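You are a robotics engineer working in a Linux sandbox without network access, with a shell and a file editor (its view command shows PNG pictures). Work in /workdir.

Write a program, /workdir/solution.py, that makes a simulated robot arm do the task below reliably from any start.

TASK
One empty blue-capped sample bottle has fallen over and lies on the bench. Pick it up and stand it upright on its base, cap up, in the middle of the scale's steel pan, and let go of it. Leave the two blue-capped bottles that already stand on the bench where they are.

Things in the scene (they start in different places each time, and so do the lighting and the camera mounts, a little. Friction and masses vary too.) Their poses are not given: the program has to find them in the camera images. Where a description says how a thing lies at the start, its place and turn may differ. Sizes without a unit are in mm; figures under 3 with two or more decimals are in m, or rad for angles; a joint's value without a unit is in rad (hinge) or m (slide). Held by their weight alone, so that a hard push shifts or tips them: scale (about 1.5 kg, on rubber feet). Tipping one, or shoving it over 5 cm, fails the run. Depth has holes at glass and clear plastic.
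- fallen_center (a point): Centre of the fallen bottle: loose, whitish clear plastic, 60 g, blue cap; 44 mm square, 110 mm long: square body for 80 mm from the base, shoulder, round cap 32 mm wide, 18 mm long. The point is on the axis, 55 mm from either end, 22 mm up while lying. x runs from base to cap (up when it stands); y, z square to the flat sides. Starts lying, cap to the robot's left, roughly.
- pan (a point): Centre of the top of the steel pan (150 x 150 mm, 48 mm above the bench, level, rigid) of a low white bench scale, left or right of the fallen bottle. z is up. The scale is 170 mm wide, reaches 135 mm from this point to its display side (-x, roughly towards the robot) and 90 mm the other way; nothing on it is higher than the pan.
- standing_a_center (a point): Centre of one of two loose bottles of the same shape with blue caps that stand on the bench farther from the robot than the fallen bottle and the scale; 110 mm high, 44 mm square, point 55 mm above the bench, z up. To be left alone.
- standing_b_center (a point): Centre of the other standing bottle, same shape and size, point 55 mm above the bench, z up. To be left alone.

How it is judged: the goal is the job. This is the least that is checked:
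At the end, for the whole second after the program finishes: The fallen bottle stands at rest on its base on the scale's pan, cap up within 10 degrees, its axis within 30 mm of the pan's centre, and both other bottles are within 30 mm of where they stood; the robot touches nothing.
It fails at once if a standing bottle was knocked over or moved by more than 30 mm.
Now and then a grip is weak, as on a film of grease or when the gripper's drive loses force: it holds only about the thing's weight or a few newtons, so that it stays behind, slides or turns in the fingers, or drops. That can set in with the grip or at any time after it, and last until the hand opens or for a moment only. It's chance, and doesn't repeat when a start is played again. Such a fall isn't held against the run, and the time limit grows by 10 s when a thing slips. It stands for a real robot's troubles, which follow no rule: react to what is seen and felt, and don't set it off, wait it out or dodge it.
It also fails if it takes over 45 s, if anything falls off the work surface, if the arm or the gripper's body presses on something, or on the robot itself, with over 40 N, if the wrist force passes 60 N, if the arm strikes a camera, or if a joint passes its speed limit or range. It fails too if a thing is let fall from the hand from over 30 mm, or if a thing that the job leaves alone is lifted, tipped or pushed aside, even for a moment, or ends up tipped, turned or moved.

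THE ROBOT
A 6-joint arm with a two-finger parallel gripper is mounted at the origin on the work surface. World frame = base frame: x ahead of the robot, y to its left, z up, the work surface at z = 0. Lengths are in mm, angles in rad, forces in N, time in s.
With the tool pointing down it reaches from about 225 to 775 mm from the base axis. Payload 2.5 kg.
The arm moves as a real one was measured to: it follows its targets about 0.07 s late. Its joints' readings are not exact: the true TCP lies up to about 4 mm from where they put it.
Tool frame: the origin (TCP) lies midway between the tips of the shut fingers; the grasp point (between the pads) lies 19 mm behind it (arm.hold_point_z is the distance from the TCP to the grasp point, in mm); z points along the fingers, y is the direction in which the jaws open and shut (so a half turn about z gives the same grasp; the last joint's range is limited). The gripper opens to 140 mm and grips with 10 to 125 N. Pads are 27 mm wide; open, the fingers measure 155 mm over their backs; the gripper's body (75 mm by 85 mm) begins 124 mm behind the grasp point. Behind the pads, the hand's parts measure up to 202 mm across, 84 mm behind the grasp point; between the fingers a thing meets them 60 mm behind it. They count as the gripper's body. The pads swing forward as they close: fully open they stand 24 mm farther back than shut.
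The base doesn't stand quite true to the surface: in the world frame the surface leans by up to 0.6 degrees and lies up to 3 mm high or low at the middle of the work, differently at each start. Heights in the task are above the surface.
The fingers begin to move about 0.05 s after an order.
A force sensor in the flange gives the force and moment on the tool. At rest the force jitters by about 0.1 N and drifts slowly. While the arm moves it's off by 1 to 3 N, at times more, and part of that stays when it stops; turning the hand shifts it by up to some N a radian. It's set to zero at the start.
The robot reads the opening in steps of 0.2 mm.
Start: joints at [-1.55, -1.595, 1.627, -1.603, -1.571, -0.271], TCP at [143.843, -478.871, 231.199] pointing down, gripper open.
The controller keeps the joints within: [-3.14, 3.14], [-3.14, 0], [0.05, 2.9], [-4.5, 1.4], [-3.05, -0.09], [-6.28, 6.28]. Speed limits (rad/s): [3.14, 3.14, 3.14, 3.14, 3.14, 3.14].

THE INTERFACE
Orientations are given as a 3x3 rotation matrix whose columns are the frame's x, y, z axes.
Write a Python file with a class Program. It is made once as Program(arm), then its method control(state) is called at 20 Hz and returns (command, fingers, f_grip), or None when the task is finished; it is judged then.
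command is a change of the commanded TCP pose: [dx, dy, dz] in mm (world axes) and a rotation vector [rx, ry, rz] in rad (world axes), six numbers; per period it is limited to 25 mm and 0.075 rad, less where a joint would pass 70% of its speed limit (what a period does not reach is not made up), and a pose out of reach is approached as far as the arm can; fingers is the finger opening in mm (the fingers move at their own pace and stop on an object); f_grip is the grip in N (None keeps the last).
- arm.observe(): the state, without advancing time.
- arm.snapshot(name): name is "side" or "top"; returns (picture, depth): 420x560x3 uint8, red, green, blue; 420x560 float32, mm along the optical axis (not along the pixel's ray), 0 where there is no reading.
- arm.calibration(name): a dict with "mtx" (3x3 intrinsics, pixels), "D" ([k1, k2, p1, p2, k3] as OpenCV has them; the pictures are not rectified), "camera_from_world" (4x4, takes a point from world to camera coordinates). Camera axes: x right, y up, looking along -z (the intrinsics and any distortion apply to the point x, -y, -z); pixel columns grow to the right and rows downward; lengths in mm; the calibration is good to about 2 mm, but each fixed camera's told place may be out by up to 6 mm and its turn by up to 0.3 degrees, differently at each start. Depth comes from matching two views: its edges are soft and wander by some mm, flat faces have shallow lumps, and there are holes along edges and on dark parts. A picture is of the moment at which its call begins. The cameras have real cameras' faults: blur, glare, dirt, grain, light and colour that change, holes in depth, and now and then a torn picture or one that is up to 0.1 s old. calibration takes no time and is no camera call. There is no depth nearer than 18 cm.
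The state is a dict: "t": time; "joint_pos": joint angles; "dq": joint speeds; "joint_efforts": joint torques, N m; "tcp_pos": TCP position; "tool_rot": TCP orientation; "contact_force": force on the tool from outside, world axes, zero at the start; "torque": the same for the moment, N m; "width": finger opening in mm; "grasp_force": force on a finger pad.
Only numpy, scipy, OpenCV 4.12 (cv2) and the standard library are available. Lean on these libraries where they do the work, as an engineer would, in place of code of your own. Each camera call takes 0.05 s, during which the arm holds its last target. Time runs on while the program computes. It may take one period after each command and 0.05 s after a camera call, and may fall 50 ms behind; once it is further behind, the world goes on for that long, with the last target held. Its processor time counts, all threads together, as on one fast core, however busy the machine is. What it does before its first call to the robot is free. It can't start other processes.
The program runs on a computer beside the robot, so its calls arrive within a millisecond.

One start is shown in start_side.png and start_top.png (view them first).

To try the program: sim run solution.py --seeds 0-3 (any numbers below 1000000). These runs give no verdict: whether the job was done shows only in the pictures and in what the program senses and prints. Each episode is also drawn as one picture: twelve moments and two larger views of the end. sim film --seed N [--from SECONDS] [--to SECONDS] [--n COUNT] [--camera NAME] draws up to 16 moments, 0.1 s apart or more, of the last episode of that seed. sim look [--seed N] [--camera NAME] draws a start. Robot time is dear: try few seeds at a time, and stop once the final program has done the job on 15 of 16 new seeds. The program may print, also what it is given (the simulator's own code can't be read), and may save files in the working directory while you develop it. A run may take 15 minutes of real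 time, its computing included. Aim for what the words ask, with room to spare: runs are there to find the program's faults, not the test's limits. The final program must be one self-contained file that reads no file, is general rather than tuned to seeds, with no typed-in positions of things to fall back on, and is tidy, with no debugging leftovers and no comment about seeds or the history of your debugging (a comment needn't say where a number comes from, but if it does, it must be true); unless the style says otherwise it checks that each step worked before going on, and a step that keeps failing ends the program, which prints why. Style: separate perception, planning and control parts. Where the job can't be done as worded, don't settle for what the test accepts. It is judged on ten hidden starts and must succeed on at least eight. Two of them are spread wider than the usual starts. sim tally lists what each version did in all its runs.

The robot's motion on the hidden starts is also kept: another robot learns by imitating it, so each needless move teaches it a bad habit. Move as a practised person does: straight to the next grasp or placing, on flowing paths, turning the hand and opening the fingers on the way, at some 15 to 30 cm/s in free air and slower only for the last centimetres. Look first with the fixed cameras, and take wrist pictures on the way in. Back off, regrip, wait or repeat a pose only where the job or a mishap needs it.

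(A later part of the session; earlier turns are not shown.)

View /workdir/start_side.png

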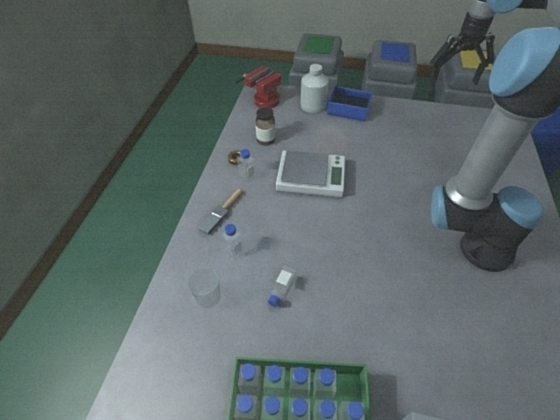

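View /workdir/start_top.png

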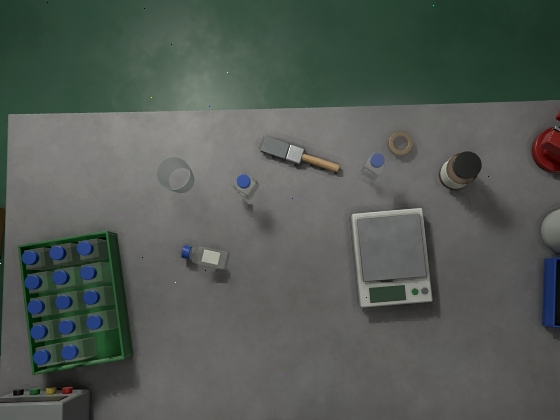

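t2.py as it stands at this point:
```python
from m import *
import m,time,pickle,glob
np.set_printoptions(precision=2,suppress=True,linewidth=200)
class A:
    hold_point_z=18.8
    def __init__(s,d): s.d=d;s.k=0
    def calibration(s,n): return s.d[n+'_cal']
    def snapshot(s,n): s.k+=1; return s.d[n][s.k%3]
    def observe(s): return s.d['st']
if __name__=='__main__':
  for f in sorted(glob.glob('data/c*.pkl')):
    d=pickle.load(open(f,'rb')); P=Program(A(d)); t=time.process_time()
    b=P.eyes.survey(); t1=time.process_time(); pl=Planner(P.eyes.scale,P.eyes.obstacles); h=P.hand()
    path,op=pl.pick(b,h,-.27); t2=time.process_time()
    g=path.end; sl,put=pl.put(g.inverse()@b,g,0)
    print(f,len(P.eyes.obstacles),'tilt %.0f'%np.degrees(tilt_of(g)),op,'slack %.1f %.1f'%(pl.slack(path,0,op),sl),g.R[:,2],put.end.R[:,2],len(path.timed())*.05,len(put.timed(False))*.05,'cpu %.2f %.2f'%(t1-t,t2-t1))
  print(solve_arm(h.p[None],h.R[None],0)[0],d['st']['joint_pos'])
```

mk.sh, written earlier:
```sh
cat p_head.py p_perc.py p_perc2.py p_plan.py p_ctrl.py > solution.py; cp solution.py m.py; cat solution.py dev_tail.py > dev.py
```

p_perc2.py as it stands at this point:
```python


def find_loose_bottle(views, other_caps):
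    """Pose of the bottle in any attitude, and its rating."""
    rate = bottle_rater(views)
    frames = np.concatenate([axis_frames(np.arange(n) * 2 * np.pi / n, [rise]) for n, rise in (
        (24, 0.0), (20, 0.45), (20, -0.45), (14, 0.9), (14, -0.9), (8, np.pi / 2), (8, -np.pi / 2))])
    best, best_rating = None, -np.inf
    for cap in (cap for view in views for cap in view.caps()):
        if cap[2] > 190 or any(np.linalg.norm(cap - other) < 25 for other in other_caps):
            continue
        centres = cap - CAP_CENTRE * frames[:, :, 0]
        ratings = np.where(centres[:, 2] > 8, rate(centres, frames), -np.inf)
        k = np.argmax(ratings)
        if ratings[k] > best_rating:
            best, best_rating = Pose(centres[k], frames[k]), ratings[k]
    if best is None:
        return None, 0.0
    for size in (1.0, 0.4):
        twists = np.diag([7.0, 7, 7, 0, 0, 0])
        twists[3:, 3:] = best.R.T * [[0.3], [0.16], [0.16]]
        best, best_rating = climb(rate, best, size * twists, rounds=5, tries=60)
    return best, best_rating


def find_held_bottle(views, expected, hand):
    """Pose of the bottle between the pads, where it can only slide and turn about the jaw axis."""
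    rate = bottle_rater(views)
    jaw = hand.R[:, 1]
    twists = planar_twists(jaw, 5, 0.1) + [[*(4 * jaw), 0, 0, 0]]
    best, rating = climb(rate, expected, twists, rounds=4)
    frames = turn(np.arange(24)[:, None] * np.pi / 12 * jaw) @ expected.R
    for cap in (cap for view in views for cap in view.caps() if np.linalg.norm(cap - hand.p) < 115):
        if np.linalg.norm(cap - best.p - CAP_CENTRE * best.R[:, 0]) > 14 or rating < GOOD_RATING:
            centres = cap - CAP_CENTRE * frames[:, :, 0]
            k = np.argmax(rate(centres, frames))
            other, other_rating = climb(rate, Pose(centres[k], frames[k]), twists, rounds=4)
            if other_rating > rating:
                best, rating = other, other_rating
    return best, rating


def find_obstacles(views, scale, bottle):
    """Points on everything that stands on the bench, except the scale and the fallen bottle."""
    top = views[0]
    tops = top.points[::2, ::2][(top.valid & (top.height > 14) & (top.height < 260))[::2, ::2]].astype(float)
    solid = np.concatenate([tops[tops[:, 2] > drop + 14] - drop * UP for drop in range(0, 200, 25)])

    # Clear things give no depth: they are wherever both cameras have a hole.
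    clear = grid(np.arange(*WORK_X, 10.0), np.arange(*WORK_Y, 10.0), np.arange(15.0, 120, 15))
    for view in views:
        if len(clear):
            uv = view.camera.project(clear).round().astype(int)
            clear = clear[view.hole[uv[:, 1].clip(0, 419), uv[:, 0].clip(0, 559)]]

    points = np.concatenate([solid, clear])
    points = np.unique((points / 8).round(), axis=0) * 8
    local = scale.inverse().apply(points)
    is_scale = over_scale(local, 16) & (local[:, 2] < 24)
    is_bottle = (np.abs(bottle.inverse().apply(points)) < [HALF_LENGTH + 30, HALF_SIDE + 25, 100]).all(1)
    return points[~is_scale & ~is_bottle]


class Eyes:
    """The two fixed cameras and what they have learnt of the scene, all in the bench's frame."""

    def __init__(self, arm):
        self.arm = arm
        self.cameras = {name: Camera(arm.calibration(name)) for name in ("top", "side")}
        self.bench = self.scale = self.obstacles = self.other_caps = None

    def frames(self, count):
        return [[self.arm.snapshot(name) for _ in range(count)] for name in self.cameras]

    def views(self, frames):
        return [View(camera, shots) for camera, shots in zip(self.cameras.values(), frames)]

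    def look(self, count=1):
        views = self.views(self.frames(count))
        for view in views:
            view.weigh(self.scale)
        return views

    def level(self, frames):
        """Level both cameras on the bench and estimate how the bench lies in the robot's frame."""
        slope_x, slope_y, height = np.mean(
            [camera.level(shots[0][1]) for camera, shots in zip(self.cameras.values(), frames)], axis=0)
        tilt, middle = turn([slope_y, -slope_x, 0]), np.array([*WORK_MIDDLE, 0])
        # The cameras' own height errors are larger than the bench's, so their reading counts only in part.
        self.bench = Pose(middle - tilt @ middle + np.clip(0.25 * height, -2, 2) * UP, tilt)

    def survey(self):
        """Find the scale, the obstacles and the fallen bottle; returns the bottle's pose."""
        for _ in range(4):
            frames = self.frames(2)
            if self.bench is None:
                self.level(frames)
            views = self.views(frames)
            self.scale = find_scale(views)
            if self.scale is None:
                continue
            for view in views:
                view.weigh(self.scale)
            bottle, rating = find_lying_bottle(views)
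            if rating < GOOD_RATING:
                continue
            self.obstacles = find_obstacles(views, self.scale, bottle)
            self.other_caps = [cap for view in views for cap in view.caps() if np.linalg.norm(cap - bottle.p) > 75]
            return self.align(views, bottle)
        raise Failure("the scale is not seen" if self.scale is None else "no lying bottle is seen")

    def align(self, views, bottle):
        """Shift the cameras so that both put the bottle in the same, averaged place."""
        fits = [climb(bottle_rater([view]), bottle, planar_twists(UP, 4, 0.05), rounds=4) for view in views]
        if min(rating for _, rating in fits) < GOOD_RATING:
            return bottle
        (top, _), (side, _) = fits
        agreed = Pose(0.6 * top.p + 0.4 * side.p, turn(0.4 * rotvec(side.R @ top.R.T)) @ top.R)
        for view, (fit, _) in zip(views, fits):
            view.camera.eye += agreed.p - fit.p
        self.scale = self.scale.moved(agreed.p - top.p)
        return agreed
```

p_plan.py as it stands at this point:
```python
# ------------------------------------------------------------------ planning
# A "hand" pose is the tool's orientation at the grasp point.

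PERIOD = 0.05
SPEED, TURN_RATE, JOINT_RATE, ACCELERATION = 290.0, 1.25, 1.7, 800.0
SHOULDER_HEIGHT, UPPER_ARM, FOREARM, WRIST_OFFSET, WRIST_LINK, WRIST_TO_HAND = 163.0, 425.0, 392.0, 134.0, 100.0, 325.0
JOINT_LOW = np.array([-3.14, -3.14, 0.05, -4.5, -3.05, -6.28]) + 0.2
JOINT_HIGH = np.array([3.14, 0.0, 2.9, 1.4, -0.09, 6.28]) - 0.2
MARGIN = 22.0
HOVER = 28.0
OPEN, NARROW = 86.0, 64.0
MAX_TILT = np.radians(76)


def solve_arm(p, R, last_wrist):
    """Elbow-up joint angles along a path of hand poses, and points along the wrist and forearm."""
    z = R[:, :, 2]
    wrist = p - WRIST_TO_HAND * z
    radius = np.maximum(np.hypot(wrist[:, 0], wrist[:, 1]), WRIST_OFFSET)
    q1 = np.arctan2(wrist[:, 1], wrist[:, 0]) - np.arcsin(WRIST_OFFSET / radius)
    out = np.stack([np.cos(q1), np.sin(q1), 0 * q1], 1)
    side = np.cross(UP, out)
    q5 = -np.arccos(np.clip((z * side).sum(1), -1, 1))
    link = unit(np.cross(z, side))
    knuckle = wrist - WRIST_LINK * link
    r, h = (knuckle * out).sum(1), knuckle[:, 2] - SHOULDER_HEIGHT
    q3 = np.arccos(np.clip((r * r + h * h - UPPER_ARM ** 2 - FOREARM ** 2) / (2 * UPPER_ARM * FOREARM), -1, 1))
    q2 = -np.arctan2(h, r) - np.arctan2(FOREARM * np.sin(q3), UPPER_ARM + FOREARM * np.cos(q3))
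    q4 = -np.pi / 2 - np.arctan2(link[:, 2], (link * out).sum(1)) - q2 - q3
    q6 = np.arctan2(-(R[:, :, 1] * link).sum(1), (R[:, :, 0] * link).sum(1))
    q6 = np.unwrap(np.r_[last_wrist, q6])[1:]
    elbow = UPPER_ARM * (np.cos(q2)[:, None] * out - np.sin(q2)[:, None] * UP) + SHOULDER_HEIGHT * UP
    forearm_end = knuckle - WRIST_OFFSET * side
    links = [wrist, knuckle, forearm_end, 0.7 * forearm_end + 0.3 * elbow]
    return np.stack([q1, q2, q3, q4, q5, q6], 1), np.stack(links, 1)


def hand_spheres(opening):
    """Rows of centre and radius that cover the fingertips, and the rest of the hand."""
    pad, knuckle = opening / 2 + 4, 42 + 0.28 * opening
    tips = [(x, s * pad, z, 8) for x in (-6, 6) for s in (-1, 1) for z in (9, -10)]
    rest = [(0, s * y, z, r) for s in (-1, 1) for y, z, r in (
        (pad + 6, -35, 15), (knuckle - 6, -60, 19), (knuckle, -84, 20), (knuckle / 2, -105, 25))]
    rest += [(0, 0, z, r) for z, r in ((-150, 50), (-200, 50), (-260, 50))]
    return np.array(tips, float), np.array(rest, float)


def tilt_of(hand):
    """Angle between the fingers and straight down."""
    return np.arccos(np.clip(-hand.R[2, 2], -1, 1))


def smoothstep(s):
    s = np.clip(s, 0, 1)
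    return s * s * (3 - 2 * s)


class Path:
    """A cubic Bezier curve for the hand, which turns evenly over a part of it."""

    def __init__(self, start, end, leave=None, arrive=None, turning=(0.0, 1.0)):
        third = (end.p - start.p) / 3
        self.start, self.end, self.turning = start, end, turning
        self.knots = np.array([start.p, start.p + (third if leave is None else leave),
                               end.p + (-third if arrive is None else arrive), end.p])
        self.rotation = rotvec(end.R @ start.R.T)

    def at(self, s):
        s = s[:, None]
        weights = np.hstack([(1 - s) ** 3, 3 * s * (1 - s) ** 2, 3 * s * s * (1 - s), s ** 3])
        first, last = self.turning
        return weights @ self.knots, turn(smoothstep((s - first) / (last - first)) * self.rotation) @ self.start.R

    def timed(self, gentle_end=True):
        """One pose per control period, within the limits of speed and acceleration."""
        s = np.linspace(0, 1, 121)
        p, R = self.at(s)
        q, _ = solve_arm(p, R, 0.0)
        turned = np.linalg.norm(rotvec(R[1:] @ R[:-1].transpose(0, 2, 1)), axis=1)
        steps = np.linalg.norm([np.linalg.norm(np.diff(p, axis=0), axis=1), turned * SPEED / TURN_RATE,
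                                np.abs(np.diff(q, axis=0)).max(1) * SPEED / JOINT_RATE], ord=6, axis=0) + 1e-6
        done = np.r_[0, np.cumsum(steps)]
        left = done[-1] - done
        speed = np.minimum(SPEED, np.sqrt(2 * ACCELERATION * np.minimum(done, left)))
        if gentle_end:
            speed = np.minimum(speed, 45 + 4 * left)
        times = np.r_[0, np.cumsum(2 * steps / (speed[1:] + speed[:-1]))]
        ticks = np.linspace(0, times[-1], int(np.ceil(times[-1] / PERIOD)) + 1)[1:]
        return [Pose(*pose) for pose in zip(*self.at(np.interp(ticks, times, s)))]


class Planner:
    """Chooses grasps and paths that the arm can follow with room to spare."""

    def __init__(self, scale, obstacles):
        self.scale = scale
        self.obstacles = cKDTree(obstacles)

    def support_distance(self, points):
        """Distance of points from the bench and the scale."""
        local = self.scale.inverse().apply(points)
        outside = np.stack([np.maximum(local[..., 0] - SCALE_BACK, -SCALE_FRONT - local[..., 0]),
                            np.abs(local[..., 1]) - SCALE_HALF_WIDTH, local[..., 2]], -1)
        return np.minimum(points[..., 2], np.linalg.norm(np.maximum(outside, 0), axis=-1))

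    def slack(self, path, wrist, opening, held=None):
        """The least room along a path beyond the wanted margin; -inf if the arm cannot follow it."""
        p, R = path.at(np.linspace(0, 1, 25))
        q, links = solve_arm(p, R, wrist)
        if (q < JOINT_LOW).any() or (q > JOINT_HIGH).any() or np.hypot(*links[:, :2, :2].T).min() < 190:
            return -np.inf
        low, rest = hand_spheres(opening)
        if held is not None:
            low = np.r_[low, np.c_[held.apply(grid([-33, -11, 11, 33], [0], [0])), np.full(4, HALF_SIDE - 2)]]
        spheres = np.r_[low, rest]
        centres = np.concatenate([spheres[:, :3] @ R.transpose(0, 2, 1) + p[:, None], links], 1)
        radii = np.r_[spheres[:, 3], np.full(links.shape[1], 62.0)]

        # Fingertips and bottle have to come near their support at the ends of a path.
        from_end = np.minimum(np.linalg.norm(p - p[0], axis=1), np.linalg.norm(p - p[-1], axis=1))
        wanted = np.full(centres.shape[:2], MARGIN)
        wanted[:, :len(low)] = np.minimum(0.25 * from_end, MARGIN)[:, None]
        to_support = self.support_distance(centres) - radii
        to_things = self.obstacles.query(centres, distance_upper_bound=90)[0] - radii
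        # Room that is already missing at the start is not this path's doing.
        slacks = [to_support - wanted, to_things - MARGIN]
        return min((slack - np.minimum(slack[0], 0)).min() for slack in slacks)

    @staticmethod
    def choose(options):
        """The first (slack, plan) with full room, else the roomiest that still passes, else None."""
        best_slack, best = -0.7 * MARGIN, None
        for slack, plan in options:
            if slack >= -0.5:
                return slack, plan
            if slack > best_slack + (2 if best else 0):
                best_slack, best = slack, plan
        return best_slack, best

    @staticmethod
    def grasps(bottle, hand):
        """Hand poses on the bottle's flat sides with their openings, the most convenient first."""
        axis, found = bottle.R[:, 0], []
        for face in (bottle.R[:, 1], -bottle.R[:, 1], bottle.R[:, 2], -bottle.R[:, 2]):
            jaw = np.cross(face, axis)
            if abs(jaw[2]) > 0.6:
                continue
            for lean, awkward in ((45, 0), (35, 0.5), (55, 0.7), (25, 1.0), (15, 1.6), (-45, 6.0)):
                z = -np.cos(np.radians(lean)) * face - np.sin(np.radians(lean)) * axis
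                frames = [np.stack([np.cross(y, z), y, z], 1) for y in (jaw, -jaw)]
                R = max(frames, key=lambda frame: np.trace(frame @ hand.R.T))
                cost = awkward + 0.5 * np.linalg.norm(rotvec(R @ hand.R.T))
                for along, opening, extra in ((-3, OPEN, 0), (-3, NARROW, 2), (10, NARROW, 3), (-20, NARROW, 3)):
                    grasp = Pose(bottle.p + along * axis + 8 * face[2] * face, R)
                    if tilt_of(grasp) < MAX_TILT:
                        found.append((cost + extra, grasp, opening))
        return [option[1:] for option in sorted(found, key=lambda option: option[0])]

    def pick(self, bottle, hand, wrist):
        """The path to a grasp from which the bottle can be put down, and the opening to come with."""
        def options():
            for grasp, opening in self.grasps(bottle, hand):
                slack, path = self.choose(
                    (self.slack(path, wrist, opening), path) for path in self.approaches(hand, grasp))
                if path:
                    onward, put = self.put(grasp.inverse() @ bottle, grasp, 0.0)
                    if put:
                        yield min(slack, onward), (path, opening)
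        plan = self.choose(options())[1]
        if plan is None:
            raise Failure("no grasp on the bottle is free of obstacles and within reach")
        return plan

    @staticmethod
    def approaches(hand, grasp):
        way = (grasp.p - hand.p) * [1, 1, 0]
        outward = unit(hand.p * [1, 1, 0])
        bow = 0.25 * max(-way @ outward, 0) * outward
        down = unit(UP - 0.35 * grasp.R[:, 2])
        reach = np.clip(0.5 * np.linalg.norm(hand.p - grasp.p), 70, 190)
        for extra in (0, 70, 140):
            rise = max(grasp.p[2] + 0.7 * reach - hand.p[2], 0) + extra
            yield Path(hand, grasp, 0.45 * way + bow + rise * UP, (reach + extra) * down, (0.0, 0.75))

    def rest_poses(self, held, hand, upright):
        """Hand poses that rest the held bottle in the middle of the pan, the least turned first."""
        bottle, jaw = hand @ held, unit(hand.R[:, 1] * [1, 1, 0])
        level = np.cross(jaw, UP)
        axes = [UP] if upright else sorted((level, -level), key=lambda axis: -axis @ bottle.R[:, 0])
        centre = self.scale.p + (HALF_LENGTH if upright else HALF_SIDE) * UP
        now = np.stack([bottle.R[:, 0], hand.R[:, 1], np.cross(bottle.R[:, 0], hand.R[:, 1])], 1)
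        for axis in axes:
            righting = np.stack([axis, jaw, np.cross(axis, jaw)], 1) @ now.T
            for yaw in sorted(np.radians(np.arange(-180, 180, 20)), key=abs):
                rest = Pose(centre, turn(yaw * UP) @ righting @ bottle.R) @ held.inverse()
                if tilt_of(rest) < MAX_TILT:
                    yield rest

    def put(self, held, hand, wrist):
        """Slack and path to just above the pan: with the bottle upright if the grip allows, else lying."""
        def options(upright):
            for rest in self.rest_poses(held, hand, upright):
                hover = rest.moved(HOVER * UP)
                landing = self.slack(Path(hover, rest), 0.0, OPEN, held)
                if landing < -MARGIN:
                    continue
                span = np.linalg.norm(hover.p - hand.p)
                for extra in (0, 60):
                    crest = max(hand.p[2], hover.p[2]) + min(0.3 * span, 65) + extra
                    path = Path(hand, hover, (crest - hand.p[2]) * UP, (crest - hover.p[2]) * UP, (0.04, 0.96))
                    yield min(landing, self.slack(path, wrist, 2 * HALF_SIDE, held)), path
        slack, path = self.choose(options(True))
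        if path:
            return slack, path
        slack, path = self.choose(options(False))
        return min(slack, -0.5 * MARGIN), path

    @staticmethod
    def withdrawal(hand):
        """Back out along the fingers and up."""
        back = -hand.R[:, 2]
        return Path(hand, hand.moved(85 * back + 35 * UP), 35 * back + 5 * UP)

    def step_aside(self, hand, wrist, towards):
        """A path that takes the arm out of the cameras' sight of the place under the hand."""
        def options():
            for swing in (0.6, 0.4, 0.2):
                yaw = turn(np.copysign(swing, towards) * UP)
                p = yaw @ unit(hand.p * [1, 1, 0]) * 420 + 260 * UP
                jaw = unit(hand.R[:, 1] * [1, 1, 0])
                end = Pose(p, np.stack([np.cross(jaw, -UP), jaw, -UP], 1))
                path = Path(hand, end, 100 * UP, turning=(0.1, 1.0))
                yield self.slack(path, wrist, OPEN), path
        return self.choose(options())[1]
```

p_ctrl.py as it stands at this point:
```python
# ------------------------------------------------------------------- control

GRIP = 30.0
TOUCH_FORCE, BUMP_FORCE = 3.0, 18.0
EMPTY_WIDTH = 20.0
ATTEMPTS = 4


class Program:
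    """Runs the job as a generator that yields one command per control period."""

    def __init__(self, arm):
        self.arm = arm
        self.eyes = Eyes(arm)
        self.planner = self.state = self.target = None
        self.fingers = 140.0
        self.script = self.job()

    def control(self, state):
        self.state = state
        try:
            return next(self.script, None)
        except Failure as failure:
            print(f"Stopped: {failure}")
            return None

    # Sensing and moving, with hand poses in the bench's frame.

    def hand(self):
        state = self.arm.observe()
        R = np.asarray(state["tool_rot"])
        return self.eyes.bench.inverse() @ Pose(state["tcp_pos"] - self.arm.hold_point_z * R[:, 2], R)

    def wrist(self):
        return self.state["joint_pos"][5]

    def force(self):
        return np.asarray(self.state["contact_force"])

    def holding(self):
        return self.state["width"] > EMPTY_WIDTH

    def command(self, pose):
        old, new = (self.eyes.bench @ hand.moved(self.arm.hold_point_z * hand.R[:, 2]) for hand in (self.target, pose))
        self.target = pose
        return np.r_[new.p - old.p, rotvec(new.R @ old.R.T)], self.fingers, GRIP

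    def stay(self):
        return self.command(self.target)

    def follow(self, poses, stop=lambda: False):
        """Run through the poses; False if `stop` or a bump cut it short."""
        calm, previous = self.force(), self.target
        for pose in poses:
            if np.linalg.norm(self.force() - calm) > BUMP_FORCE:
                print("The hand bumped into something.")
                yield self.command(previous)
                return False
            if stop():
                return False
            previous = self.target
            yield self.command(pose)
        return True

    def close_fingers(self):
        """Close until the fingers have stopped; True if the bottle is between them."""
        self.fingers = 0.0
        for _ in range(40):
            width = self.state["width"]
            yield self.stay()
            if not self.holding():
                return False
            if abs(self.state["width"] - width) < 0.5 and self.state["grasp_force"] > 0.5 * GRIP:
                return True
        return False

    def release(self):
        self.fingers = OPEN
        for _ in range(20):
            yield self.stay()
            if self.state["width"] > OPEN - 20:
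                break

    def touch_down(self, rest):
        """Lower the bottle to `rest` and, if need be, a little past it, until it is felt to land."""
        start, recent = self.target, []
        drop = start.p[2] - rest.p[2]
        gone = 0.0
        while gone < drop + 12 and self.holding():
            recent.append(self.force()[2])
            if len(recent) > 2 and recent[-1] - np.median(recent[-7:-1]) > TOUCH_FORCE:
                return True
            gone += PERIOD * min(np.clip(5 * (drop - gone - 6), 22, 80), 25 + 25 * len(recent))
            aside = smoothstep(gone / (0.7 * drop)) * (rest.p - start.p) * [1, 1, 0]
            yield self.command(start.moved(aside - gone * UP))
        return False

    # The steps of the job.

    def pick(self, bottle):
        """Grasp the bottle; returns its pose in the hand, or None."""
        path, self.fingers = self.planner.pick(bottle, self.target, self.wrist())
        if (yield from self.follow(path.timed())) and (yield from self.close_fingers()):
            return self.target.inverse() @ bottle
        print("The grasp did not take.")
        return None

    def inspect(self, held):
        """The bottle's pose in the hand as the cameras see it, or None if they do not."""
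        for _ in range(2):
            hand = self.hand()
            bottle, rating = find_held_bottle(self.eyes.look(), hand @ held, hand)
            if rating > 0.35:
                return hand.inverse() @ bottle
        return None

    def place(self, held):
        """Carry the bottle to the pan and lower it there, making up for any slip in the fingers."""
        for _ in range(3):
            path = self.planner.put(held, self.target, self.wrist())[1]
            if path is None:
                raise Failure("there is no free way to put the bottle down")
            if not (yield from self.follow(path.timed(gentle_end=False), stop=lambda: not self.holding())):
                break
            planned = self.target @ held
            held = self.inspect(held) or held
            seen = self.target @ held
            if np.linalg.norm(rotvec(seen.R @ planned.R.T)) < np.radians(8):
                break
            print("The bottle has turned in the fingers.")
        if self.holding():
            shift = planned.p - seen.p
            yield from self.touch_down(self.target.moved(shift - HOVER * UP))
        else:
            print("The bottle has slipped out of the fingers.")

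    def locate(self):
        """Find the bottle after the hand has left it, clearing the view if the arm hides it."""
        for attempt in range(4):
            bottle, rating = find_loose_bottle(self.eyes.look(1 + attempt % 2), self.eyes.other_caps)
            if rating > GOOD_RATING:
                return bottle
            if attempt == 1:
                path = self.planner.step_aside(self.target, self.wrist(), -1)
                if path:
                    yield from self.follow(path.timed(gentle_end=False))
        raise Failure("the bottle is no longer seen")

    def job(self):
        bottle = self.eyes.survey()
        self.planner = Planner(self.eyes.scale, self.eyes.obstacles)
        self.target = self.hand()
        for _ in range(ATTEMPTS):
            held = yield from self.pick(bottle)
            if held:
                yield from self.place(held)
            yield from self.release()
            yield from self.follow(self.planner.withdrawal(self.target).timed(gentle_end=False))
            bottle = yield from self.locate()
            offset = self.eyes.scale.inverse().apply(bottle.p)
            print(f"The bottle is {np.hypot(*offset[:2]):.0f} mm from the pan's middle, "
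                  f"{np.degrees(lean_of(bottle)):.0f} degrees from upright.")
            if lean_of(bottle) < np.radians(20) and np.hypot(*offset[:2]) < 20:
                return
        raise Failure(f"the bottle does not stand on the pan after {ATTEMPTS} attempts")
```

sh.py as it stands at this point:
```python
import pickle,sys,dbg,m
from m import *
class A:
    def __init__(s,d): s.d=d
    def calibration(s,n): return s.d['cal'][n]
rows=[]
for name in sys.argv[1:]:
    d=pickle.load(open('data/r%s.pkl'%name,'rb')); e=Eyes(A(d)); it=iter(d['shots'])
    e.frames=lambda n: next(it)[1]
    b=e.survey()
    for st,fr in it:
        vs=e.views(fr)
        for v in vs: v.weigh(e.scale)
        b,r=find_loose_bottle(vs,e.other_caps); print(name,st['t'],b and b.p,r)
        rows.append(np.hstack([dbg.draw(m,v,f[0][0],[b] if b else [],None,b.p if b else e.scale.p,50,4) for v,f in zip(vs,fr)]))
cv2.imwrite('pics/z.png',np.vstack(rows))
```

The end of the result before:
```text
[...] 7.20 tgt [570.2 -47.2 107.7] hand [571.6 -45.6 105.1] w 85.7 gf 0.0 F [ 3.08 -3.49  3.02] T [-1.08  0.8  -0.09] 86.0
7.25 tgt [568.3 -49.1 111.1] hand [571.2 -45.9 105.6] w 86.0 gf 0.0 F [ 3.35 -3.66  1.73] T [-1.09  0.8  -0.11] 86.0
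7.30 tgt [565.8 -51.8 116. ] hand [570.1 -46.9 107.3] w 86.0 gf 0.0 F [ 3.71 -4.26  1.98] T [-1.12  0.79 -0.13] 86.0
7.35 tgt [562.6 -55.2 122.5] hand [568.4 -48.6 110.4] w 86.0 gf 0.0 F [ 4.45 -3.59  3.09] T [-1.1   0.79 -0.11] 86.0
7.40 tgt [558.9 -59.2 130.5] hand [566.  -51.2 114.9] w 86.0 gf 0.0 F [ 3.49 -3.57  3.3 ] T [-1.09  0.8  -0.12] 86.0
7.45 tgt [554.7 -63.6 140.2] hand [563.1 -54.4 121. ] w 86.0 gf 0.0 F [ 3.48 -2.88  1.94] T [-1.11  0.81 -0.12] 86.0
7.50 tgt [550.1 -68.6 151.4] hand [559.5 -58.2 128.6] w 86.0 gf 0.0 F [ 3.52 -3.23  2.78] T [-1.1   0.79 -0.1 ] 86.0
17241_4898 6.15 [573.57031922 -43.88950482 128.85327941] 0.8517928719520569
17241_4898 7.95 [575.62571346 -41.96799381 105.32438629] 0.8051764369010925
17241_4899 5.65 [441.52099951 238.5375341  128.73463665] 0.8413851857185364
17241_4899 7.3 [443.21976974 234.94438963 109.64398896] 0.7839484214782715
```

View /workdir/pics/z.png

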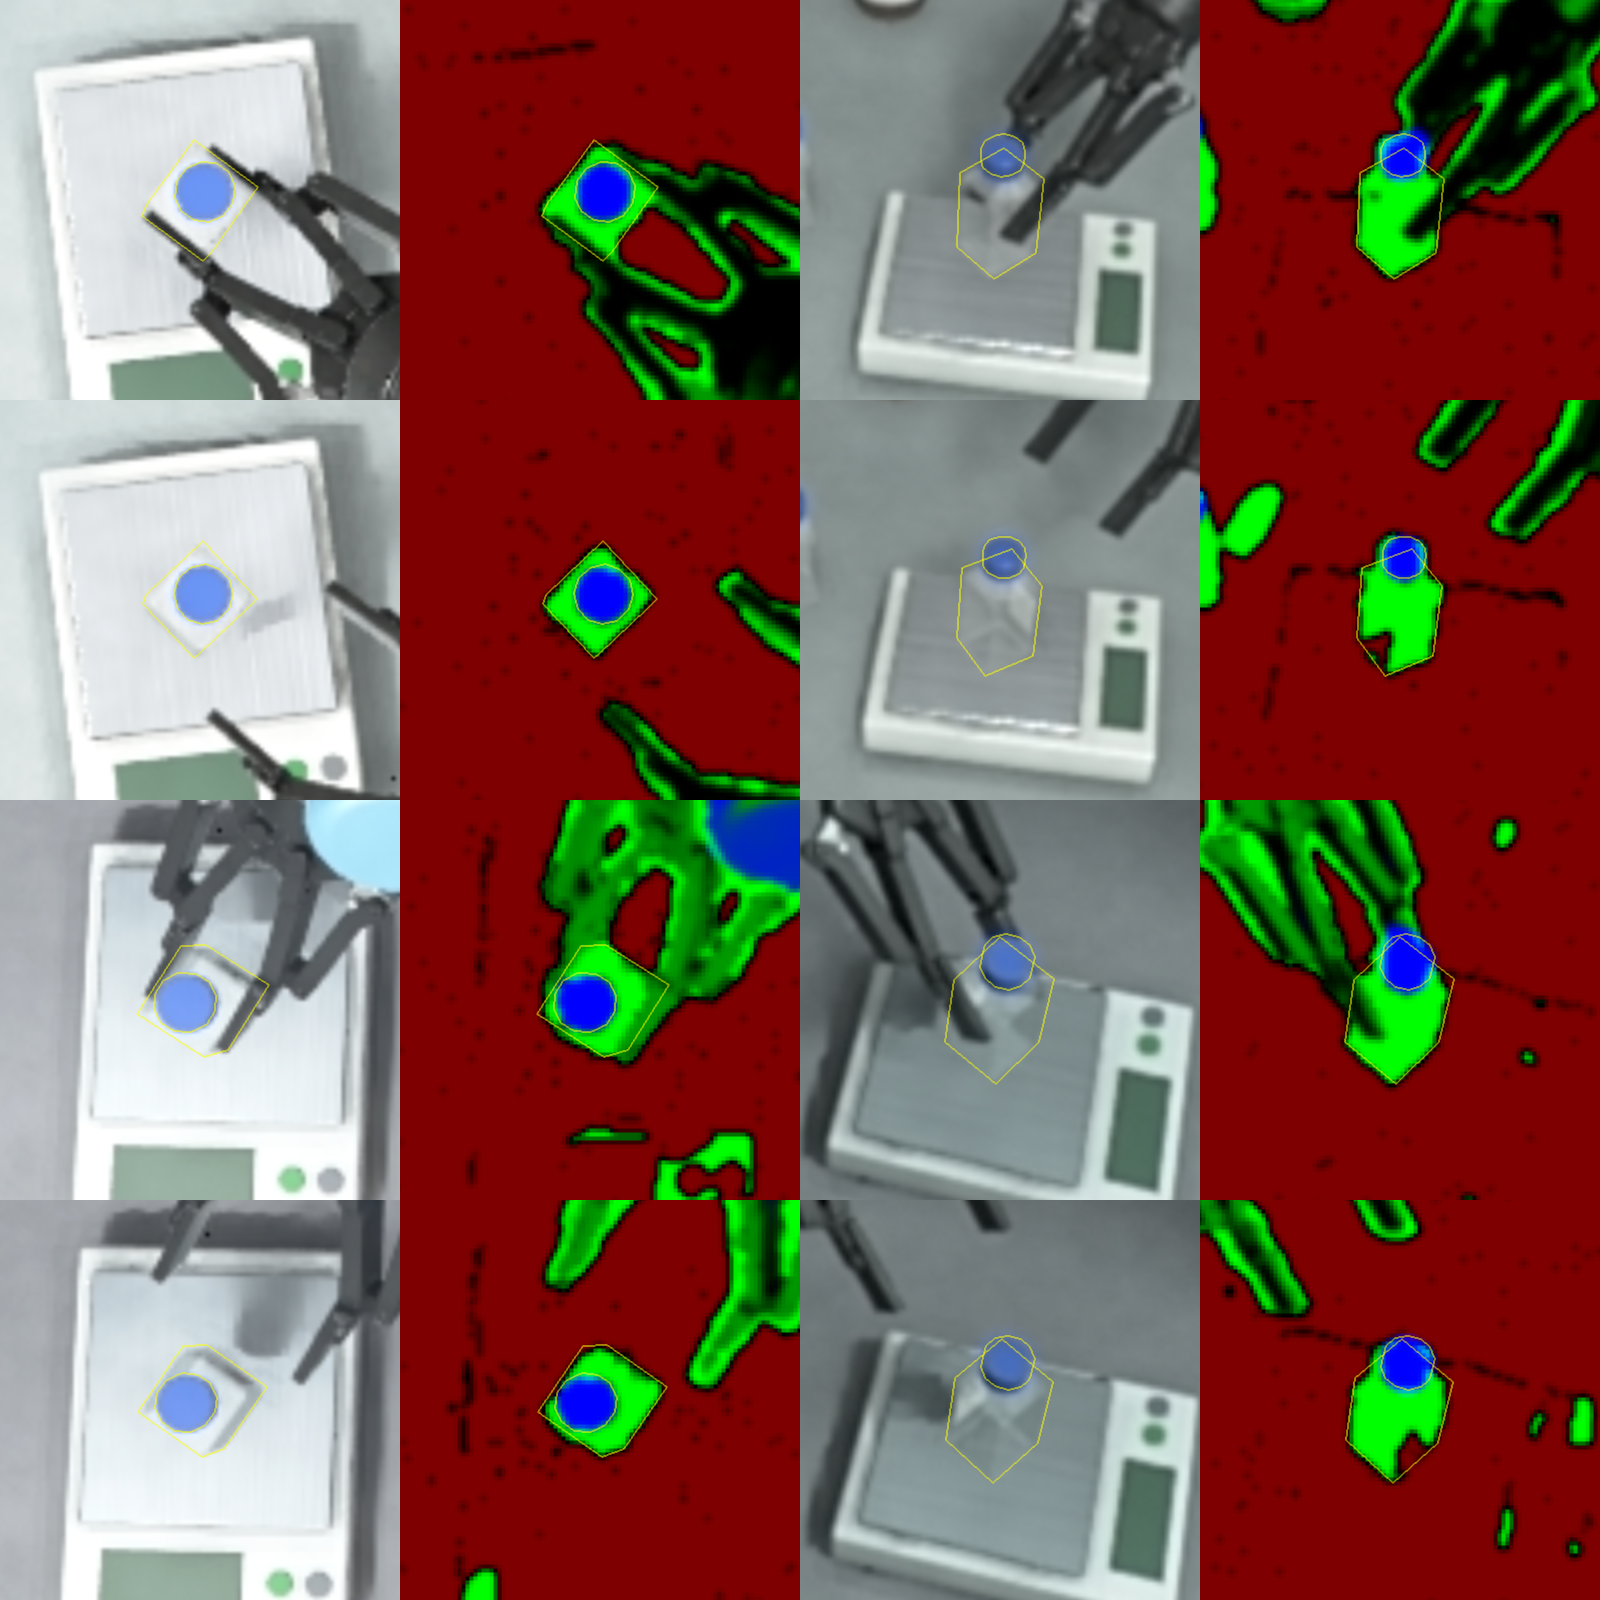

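```bash
cd /workdir; python3 - <<'E'
def rep(f,*pairs):
    s=open(f).read()
    for a,b in pairs:
        assert s.count(a)==1,(f,a)
        s=s.replace(a,b)
    open(f,'w').write(s)
rep('p_perc2.py',
('def find_loose_bottle(views, other_caps):\n    """Pose of the bottle in any attitude, and its rating."""',
 'def find_loose_bottle(views, others):\n    """Pose of the bottle in any attitude, and its rating; caps near the points `others` are not its own."""'),
("any(np.linalg.norm(cap - other) < 25 for other in other_caps)","(np.linalg.norm(others - cap, axis=1) < 25).any()"),
('def find_held_bottle(','''def seat(views, bottle, scale):
    """Refit a bottle that is nearly level or upright as resting flat on the bench or the pan."""
    k = np.argmax(np.abs(bottle.R[2]))
    normal = bottle.R[:, k] * np.sign(bottle.R[2, k])
    height = HALF_LENGTH if k == 0 else HALF_SIDE
    if over_scale(scale.inverse().apply(bottle.p), 0):
        height += PAN_HEIGHT
    if min(abs(lean_of(bottle) - lean) for lean in (0, np.pi / 2, np.pi)) > 0.2 or abs(bottle.p[2] - height) > 14:
        return bottle
    flat = Pose(np.array([*bottle.p[:2], height]), Rotation.align_vectors(UP, normal)[0].as_matrix() @ bottle.R)
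    return climb(bottle_rater(views), flat, planar_twists(UP, 4, 0.08), rounds=4)[0]


def find_held_bottle('''),
("self.obstacles = self.other_caps = None","self.obstacles = self.others = None"),
("""            self.other_caps = [cap for view in views for cap in view.caps() if np.linalg.norm(cap - bottle.p) > 75]
""","""            caps = [cap for view in views for cap in view.caps() if np.linalg.norm(cap - bottle.p) > 75]
            self.others = np.vstack([self.obstacles[self.obstacles[:, 2] > 85], *caps])
"""),
("        return agreed\n",'''        return agreed

    def loose_bottle(self):
        """The bottle's pose wherever it has come to be, or None if it is not seen."""
        views = self.look()
        bottle, rating = find_loose_bottle(views, self.others)
        return seat(views, bottle, self.scale) if rating > GOOD_RATING else None

    def held_bottle(self, held, hand):
        """The bottle's pose in the hand, expected near `held`, or None if it is not seen."""
        for _ in range(2):
            bottle, rating = find_held_bottle(self.look(), hand @ held, hand)
            if rating > 0.8 * GOOD_RATING:
                return hand.inverse() @ bottle
        return None
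'''),
("""    def look(self, count=1):
        views = self.views(self.frames(count))""","""    def look(self):
        views = self.views(self.frames(1))"""),
)
s=open('p_plan.py').read()
a=s.index("    def support_distance"); b=s.index("    @staticmethod\n    def choose")
s=s[:a]+'''    def support_distance(self, points):
        """Distance of points from the bench and the scale."""
        to_scale = box_distance(self.scale, [-SCALE_FRONT, -SCALE_HALF_WIDTH, -PAN_HEIGHT],
                                [SCALE_BACK, SCALE_HALF_WIDTH, 0], points)
        return np.minimum(points[..., 2], to_scale)

    def slack(self, path, wrist, opening, held=None, loose=None):
        """The least room along a path beyond the wanted margins; -inf if it collides or is out of reach.

        `held` is the bottle's pose in the hand and `loose` its pose when it is not held.
        """
        p, R = path.at(np.linspace(0, 1, 25))
        q, links = solve_arm(p, R, wrist)
        if (q < JOINT_LOW).any() or (q > JOINT_HIGH).any() or np.hypot(*links[:, :2, :2].T).min() < BASE_ROOM:
            return -np.inf
        low, rest = hand_spheres(opening)
        if held:
            low = np.r_[low, np.c_[held.apply(grid([-33, -11, 11, 33], [0], [0])), np.full(4, HALF_SIDE - 2)]]
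        spheres = np.r_[low, rest]
        centres = np.concatenate([spheres[:, :3] @ R.transpose(0, 2, 1) + p[:, None], links], 1)
        radii = np.r_[spheres[:, 3], np.full(links.shape[1], LINK_RADIUS)]

        # Near the ends of a path the fingertips have to come close to the bottle and its support.
        from_end = np.minimum(np.linalg.norm(p - p[0], axis=1), np.linalg.norm(p - p[-1], axis=1))
        fading = np.minimum(0.25 * from_end, MARGIN)[:, None]
        checks = [(self.support_distance(centres), np.where(np.arange(len(radii)) < len(low), fading, MARGIN)),
                  (self.obstacles.query(centres, distance_upper_bound=LINK_RADIUS + 2 * MARGIN)[0], MARGIN)]
        if loose:
            half = np.array([HALF_LENGTH, HALF_SIDE, HALF_SIDE])
            checks.append((box_distance(loose, -half, half, centres), 0.4 * fading))
        least = np.inf
        for distance, wanted in checks:
            # Room that is already missing at the start is not this path's doing.
            room = distance - radii
            if (room < np.minimum(room[0] - 1, 1)).any():
                return -np.inf
            least = min(least, (room - wanted - np.minimum((room - wanted)[0], 0)).min())
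        return least

'''+s[b:]
open('p_plan.py','w').write(s)
rep('p_plan.py',
("MARGIN = 22.0\nHOVER = 28.0","LINK_RADIUS, BASE_ROOM = 62.0, 190.0\nMARGIN = 22.0\nHOVER = 30.0"),
("def tilt_of(",'''def box_distance(pose, low, high, points):
    local = pose.inverse().apply(points)
    return np.linalg.norm(local - np.clip(local, low, high), axis=-1)


def tilt_of('''),
("(self.slack(path, wrist, opening), path) for","(self.slack(path, wrist, opening, loose=bottle), path) for"),
("""                for along, opening, extra in ((-3, OPEN, 0), (-3, NARROW, 2), (10, NARROW, 3), (-20, NARROW, 3)):
                    grasp = Pose(bottle.p + along * axis + 8 * face[2] * face, R)""",
"""                for along, above, opening, extra in GRASP_SPOTS:
                    grasp = Pose(bottle.p + along * axis + above * face[2] * face, R)"""),
("for lean, awkward in ((45, 0), (35, 0.5), (55, 0.7), (25, 1.0), (15, 1.6), (-45, 6.0)):","for lean, awkward in GRASP_LEANS:"),
("MAX_TILT = np.radians(76)\n","""MAX_TILT = np.radians(76)
# Lean of the hand towards the cap in degrees, and its cost.
GRASP_LEANS = ((45, 0), (35, 0.5), (55, 0.7), (25, 1.0), (15, 1.6), (-20, 5.0), (-45, 6.0))
# Grasp point along and above the bottle's axis, finger opening, and their cost.
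GRASP_SPOTS = ((-3, 8, OPEN, 0), (-3, 8, NARROW, 2), (12, 8, NARROW, 3), (-20, 8, NARROW, 3), (-3, 18, OPEN, 3.5))
"""),
("""        slack, path = self.choose(options(False))
        return min(slack, -0.5 * MARGIN), path""","""        slack, path = self.choose(options(False))
        return min(slack, -0.6 * MARGIN), path"""),
("""    def step_aside(self, hand, wrist, towards):""","    def step_aside(self, hand, wrist):"),
("np.copysign(swing, towards)","-swing"),
)
s=open('p_ctrl.py').read()
a=s.index("    def follow(")
s=s[:a]+'''    def wait(self, periods):
        for _ in range(periods):
            yield self.stay()

    def follow(self, poses, stop=lambda: False):
        """Run through the poses; False if `stop` or a bump cut it short."""
        calm, before = self.force(), [self.target]
        for i, pose in enumerate(poses):
            if np.linalg.norm(self.force() - calm) > BUMP_FORCE:
                print("The hand has bumped into something.")
                for retraced in before[-3::-1][:4]:
                    yield self.command(retraced)
                return False
            if stop():
                for braking in poses[i:i + 1]:
                    yield self.command(braking)
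                return False
            before.append(pose)
            yield self.command(pose)
        return True

    def close_fingers(self):
        """Close until the fingers have stopped; True if they hold something firmly."""
        self.fingers, self.grip = 0.0, GRIP
        still = 0
        while still < 5:
            width = self.state["width"]
            yield self.stay()
            still += abs(self.state["width"] - width) < 0.5
            if not self.holding():
                break
            if abs(self.state["width"] - width) < 0.5 and self.state["grasp_force"] > 0.5 * GRIP:
                return True
        return False

    def open_fingers(self, opening):
        self.fingers = opening
        for _ in range(20):
            yield self.stay()
            if self.state["width"] > min(opening - 2, 2 * HALF_SIDE + 20):
                break

    def touch_down(self, rest):
        """Lower the bottle to `rest` and, if need be, past it, until it is felt to land."""
        start, forces, gone = self.target, [], 0.0
        drop = max(start.p[2] - rest.p[2], 5.0)
        while gone < drop + HEIGHT_DOUBT and self.holding():
            forces.append(self.force()[2])
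            if len(forces) > 2 and forces[-1] - np.median(forces[-12:-1]) > TOUCH_FORCE:
                yield self.command(self.target.moved((self.hand().p[2] + 0.3 - self.target.p[2]) * UP))
                return
            free = drop - HEIGHT_DOUBT - gone
            if free < 0:
                # A light grip lets the bottle slide rather than be pressed hard on the pan.
                self.grip = LIGHT_GRIP
            gone += PERIOD * min(np.clip(TOUCH_SPEED + 6 * free, TOUCH_SPEED, 90), 25 + 25 * len(forces))
            aside = smoothstep(gone / (0.6 * drop)) * (rest.p - start.p) * [1, 1, 0]
            yield self.command(start.moved(aside - gone * UP))
        print("The landing was not felt.")

    # The steps of the job.

    def pick(self, bottle):
        """Grasp the bottle; returns its pose in the hand, or None."""
        path, opening = self.planner.pick(bottle, self.target, self.wrist())
        self.fingers = opening
        if not (yield from self.follow(path.timed())):
            return None
        for _ in range(2):
            if (yield from self.close_fingers()):
                return self.target.inverse() @ bottle
            if not self.holding():
                break
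            print("The grip is weak.")
            yield from self.open_fingers(NARROW)
        print("The grasp did not take.")
        return None

    def place(self, held):
        """Carry the bottle to the pan and lower it there, making up for any slip in the fingers."""
        for _ in range(ATTEMPTS):
            path = self.planner.put(held, self.target, self.wrist())[1]
            if path is None:
                raise Failure("there is no free way to put the bottle down")
            width = self.state["width"]
            arrived = yield from self.follow(path.timed(gentle_end=False), lambda: abs(self.state["width"] - width) > 6)
            if not arrived:
                yield from self.wait(4)
            if not self.holding():
                print("The bottle has slipped out of the fingers.")
                return
            planned = self.target @ held
            held = self.eyes.held_bottle(held, self.hand()) or held
            seen = self.target @ held
            if arrived and np.linalg.norm(rotvec(seen.R @ planned.R.T)) < np.radians(7):
                yield from self.touch_down(self.target.moved(planned.p - seen.p - HOVER * UP))
                return
            print("The bottle has moved in the fingers.")
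        raise Failure("the bottle keeps moving in the fingers")

    def is_placed(self, bottle):
        offset = self.eyes.scale.inverse().apply(bottle.p)
        return lean_of(bottle) < np.radians(5) and np.hypot(*offset[:2]) < 20

    def locate(self):
        """Find the bottle at rest after the hand has left it, clearing the view if the arm hides it."""
        last, misses = None, 0
        for _ in range(10):
            bottle = self.eyes.loose_bottle()
            if bottle is None:
                misses += 1
                path = self.planner.step_aside(self.target, self.wrist()) if misses == 2 else None
                if path:
                    yield from self.follow(path.timed(gentle_end=False))
            elif self.is_placed(bottle):
                return bottle
            elif last and np.linalg.norm(bottle.p - last.p) < 6 and bottle.R[:, 0] @ last.R[:, 0] > 0.99:
                return bottle
            last = bottle
            yield self.stay()
        raise Failure("the bottle is not seen at rest anywhere")

    def job(self):
        bottle = self.eyes.survey()
        self.planner = Planner(self.eyes.scale, self.eyes.obstacles)
        self.target = self.hand()
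        for _ in range(ATTEMPTS):
            held = yield from self.pick(bottle)
            if held:
                yield from self.place(held)
            yield from self.open_fingers(OPEN)
            yield from self.follow(self.planner.withdrawal(self.target).timed(gentle_end=False))
            bottle = yield from self.locate()
            if self.is_placed(bottle):
                offset = np.hypot(*(bottle.p - self.eyes.scale.p)[:2])
                print(f"The bottle stands {offset:.0f} mm from the middle of the pan.")
                return
        raise Failure(f"the bottle does not stand on the pan after {ATTEMPTS} attempts")
'''
open('p_ctrl.py','w').write(s)
rep('p_ctrl.py',
("GRIP = 30.0\nTOUCH_FORCE, BUMP_FORCE = 3.0, 18.0","GRIP, LIGHT_GRIP = 22.0, 12.0\nTOUCH_FORCE, BUMP_FORCE = 3.0, 18.0\nTOUCH_SPEED, HEIGHT_DOUBT = 20.0, 13.0"),
("self.fingers = 140.0","self.fingers, self.grip = 140.0, GRIP"),
("self.fingers, GRIP\n","self.fingers, self.grip\n"),
("""                for braking in poses[i:i + 1]:
                    yield self.command(braking)
""",""),
("for i, pose in enumerate(poses):","for pose in poses:"),
)
E
sed -i 's/e.other_caps/e.others/' sh.py; sh mk.sh; OMP_NUM_THREADS=1 python3 t2.py | cut -c1-60; sim run dev.py --seeds 2-9 | grep -v drawn
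```

```text
data/c00.pkl 6070 tilt 45 86.0 slack 6.9 2.0 [-0.48 -0.52 -0
data/c01.pkl 7170 tilt 45 86.0 slack 11.4 2.0 [-0.35 -0.61 -
data/c02.pkl 7220 tilt 45 86.0 slack 11.4 2.0 [-0.31 -0.64 -
data/c03.pkl 7572 tilt 45 86.0 slack 11.4 2.0 [ 0.16 -0.69 -
data/c04.pkl 6305 tilt 45 86.0 slack 11.4 2.0 [ 0.57 -0.42 -
data/c05.pkl 6194 tilt 45 86.0 slack 11.4 2.0 [ 0.17 -0.69 -
data/c06.pkl 7260 tilt 45 86.0 slack 11.4 2.0 [-0.35 -0.61 -
data/c07.pkl 6850 tilt 45 86.0 slack 11.4 2.0 [-0.35 -0.61 -
data/c08.pkl 7720 tilt 45 86.0 slack 11.4 2.0 [ 0.07 -0.7  -
data/c09.pkl 8673 tilt 45 86.0 slack 11.4 2.0 [-0.52 -0.48 -
data/c10.pkl 6992 tilt 45 86.0 slack 11.4 2.0 [-0.38 -0.59 -
data/c11.pkl 7186 tilt 45 86.0 slack 11.4 2.0 [ 0.33 -0.63 -
[[-1.56 -1.6   1.63 -1.61 -1.56 -0.28]] [-1.55 -1.59  1.63 -
seed 2: ran (9.25 s)
  peaks (forces smoothed over 0.04 s; joint_speed as a share of its limit): {'wrist_N': 10.92, 'joint_speed': 0.45}
  printed:
    find_held_bottle [596.2 -62.8 133.1] lean 0.1 rating 0.90 cpu 0.030
    find_loose_bottle [590.7 -65.2 108.6] lean 0.8 rating 0.81 cpu 0.050
    The bottle stands 2 mm from the middle of the pan.
    file 17449_6991 t 7.95
seed 3: ran (8.8 s)
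  peaks (forces smoothed over 0.04 s; joint_speed as a share of its limit): {'wrist_N': 14.69, 'joint_speed': 0.51}
  printed:
    find_held_bottle [560.2  86.6 141.9] lean 0.5 rating 0.79 cpu 0.030
    find_loose_bottle [579.  510.7  19.1] lean 70.0 rating 1.05 cpu 0.056
    find_loose_bottle [579.9 515.9   1.6] lean 62.1 rating 1.11 cpu 0.078
    find_loose_bottle [561.5  86.6 110.9] lean 0.1 rating 0.57 cpu 0.072
    The bottle stands 1 mm from the middle of the pan.
    file 17449_6990 t 7.5
seed 4: ran (9.6 s)
  peaks (forces smoothed over 0.04 s; joint_speed as a share of its limit): {'wrist_N': 8.5, 'joint_speed': 0.44}
  printed:
    find_held_bottle [ 615.2 -270.1  133.7] lean 0.3 rating 0.90 cpu 0.019
    find_loose_bottle [ 620.6 -266.6  106.6] lean 1.3 rating 0.81 cpu 0.052
    The bottle stands 3 mm from the middle of the pan.
    file 17450_6992 t 8.3
seed 5: ran (8.9 s)
  peaks (forces smoothed over 0.04 s; joint_speed as a share of its limit): {'wrist_N': 9.75, 'joint_speed': 0.48}
  printed:
    find_held_bottle [546.5 283.7 137.8] lean 0.1 rating 0.80 cpu 0.020
    find_loose_bottle [547.2 285.9 108.5] lean 0.5 rating 0.66 cpu 0.080
    The bottle stands 1 mm from the middle of the pan.
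    file 17449_6993 t 7.6
seed 6: ran (9.46 s, 0.06 s of it while the program computed)
  peaks (forces smoothed over 0.04 s; joint_speed as a share of its limit): {'wrist_N': 17.63, 'joint_speed': 0.38}
  printed:
    find_held_bottle [543.4 -71.7 136.1] lean 0.3 rating 0.79 cpu 0.028
    find_loose_bottle [546.1 -69.4 109.7] lean 2.9 rating 0.60 cpu 0.048
    The bottle stands 1 mm from the middle of the pan.
    file 17474_7913 t 8.1583
seed 7: ran (9.02 s, 0.07 s of it while the program computed)
  peaks (forces smoothed over 0.04 s; joint_speed as a share of its limit): {'wrist_N': 9.99, 'joint_speed': 0.48}
  printed:
    find_held_bottle [447.7 295.4 140.1] lean 0.7 rating 0.84 cpu 0.032
    find_loose_bottle [450.1 298.6 112.9] lean 1.0 rating 0.70 cpu 0.056
    The bottle stands 0 mm from the middle of the pan.
    file 17479_8177 t 7.725
seed 8: ran (9.75 s)
  peaks (forces smoothed over 0.04 s; joint_speed as a share of its limit): {'wrist_N': 13.2, 'joint_speed': 0.4}
  printed:
    find_held_bottle [ 571.4 -145.7  140.8] lean 0.2 rating 0.78 cpu 0.028
    find_loose_bottle [429.6 489.9  14.7] lean 69.2 rating 0.81 cpu 0.068
    find_loose_bottle [ 424.8 -602.    27.6] lean 82.1 rating 0.64 cpu 0.088
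    find_loose_bottle [ 418.1 -603.1   31.7] lean 84.9 rating 0.63 cpu 0.088
    find_loose_bottle [ 574.4 -143.7  112.1] lean 6.8 rating 0.56 cpu 0.052
    The bottle stands 1 mm from the middle of the pan.
    file 17481_8208 t 8.45
seed 9: ran (8.4 s)
  peaks (forces smoothed over 0.04 s; joint_speed as a share of its limit): {'wrist_N': 17.87, 'joint_speed': 0.53}
  printed:
    find_held_bottle [515.3  96.5 136.3] lean 0.2 rating 0.78 cpu 0.020
    find_loose_bottle [510.9  95.4 108.1] lean 0.4 rating 0.57 cpu 0.072
    The bottle stands 3 mm from the middle of the pan.
    file 17490_8420 t 7.1
8 run
```

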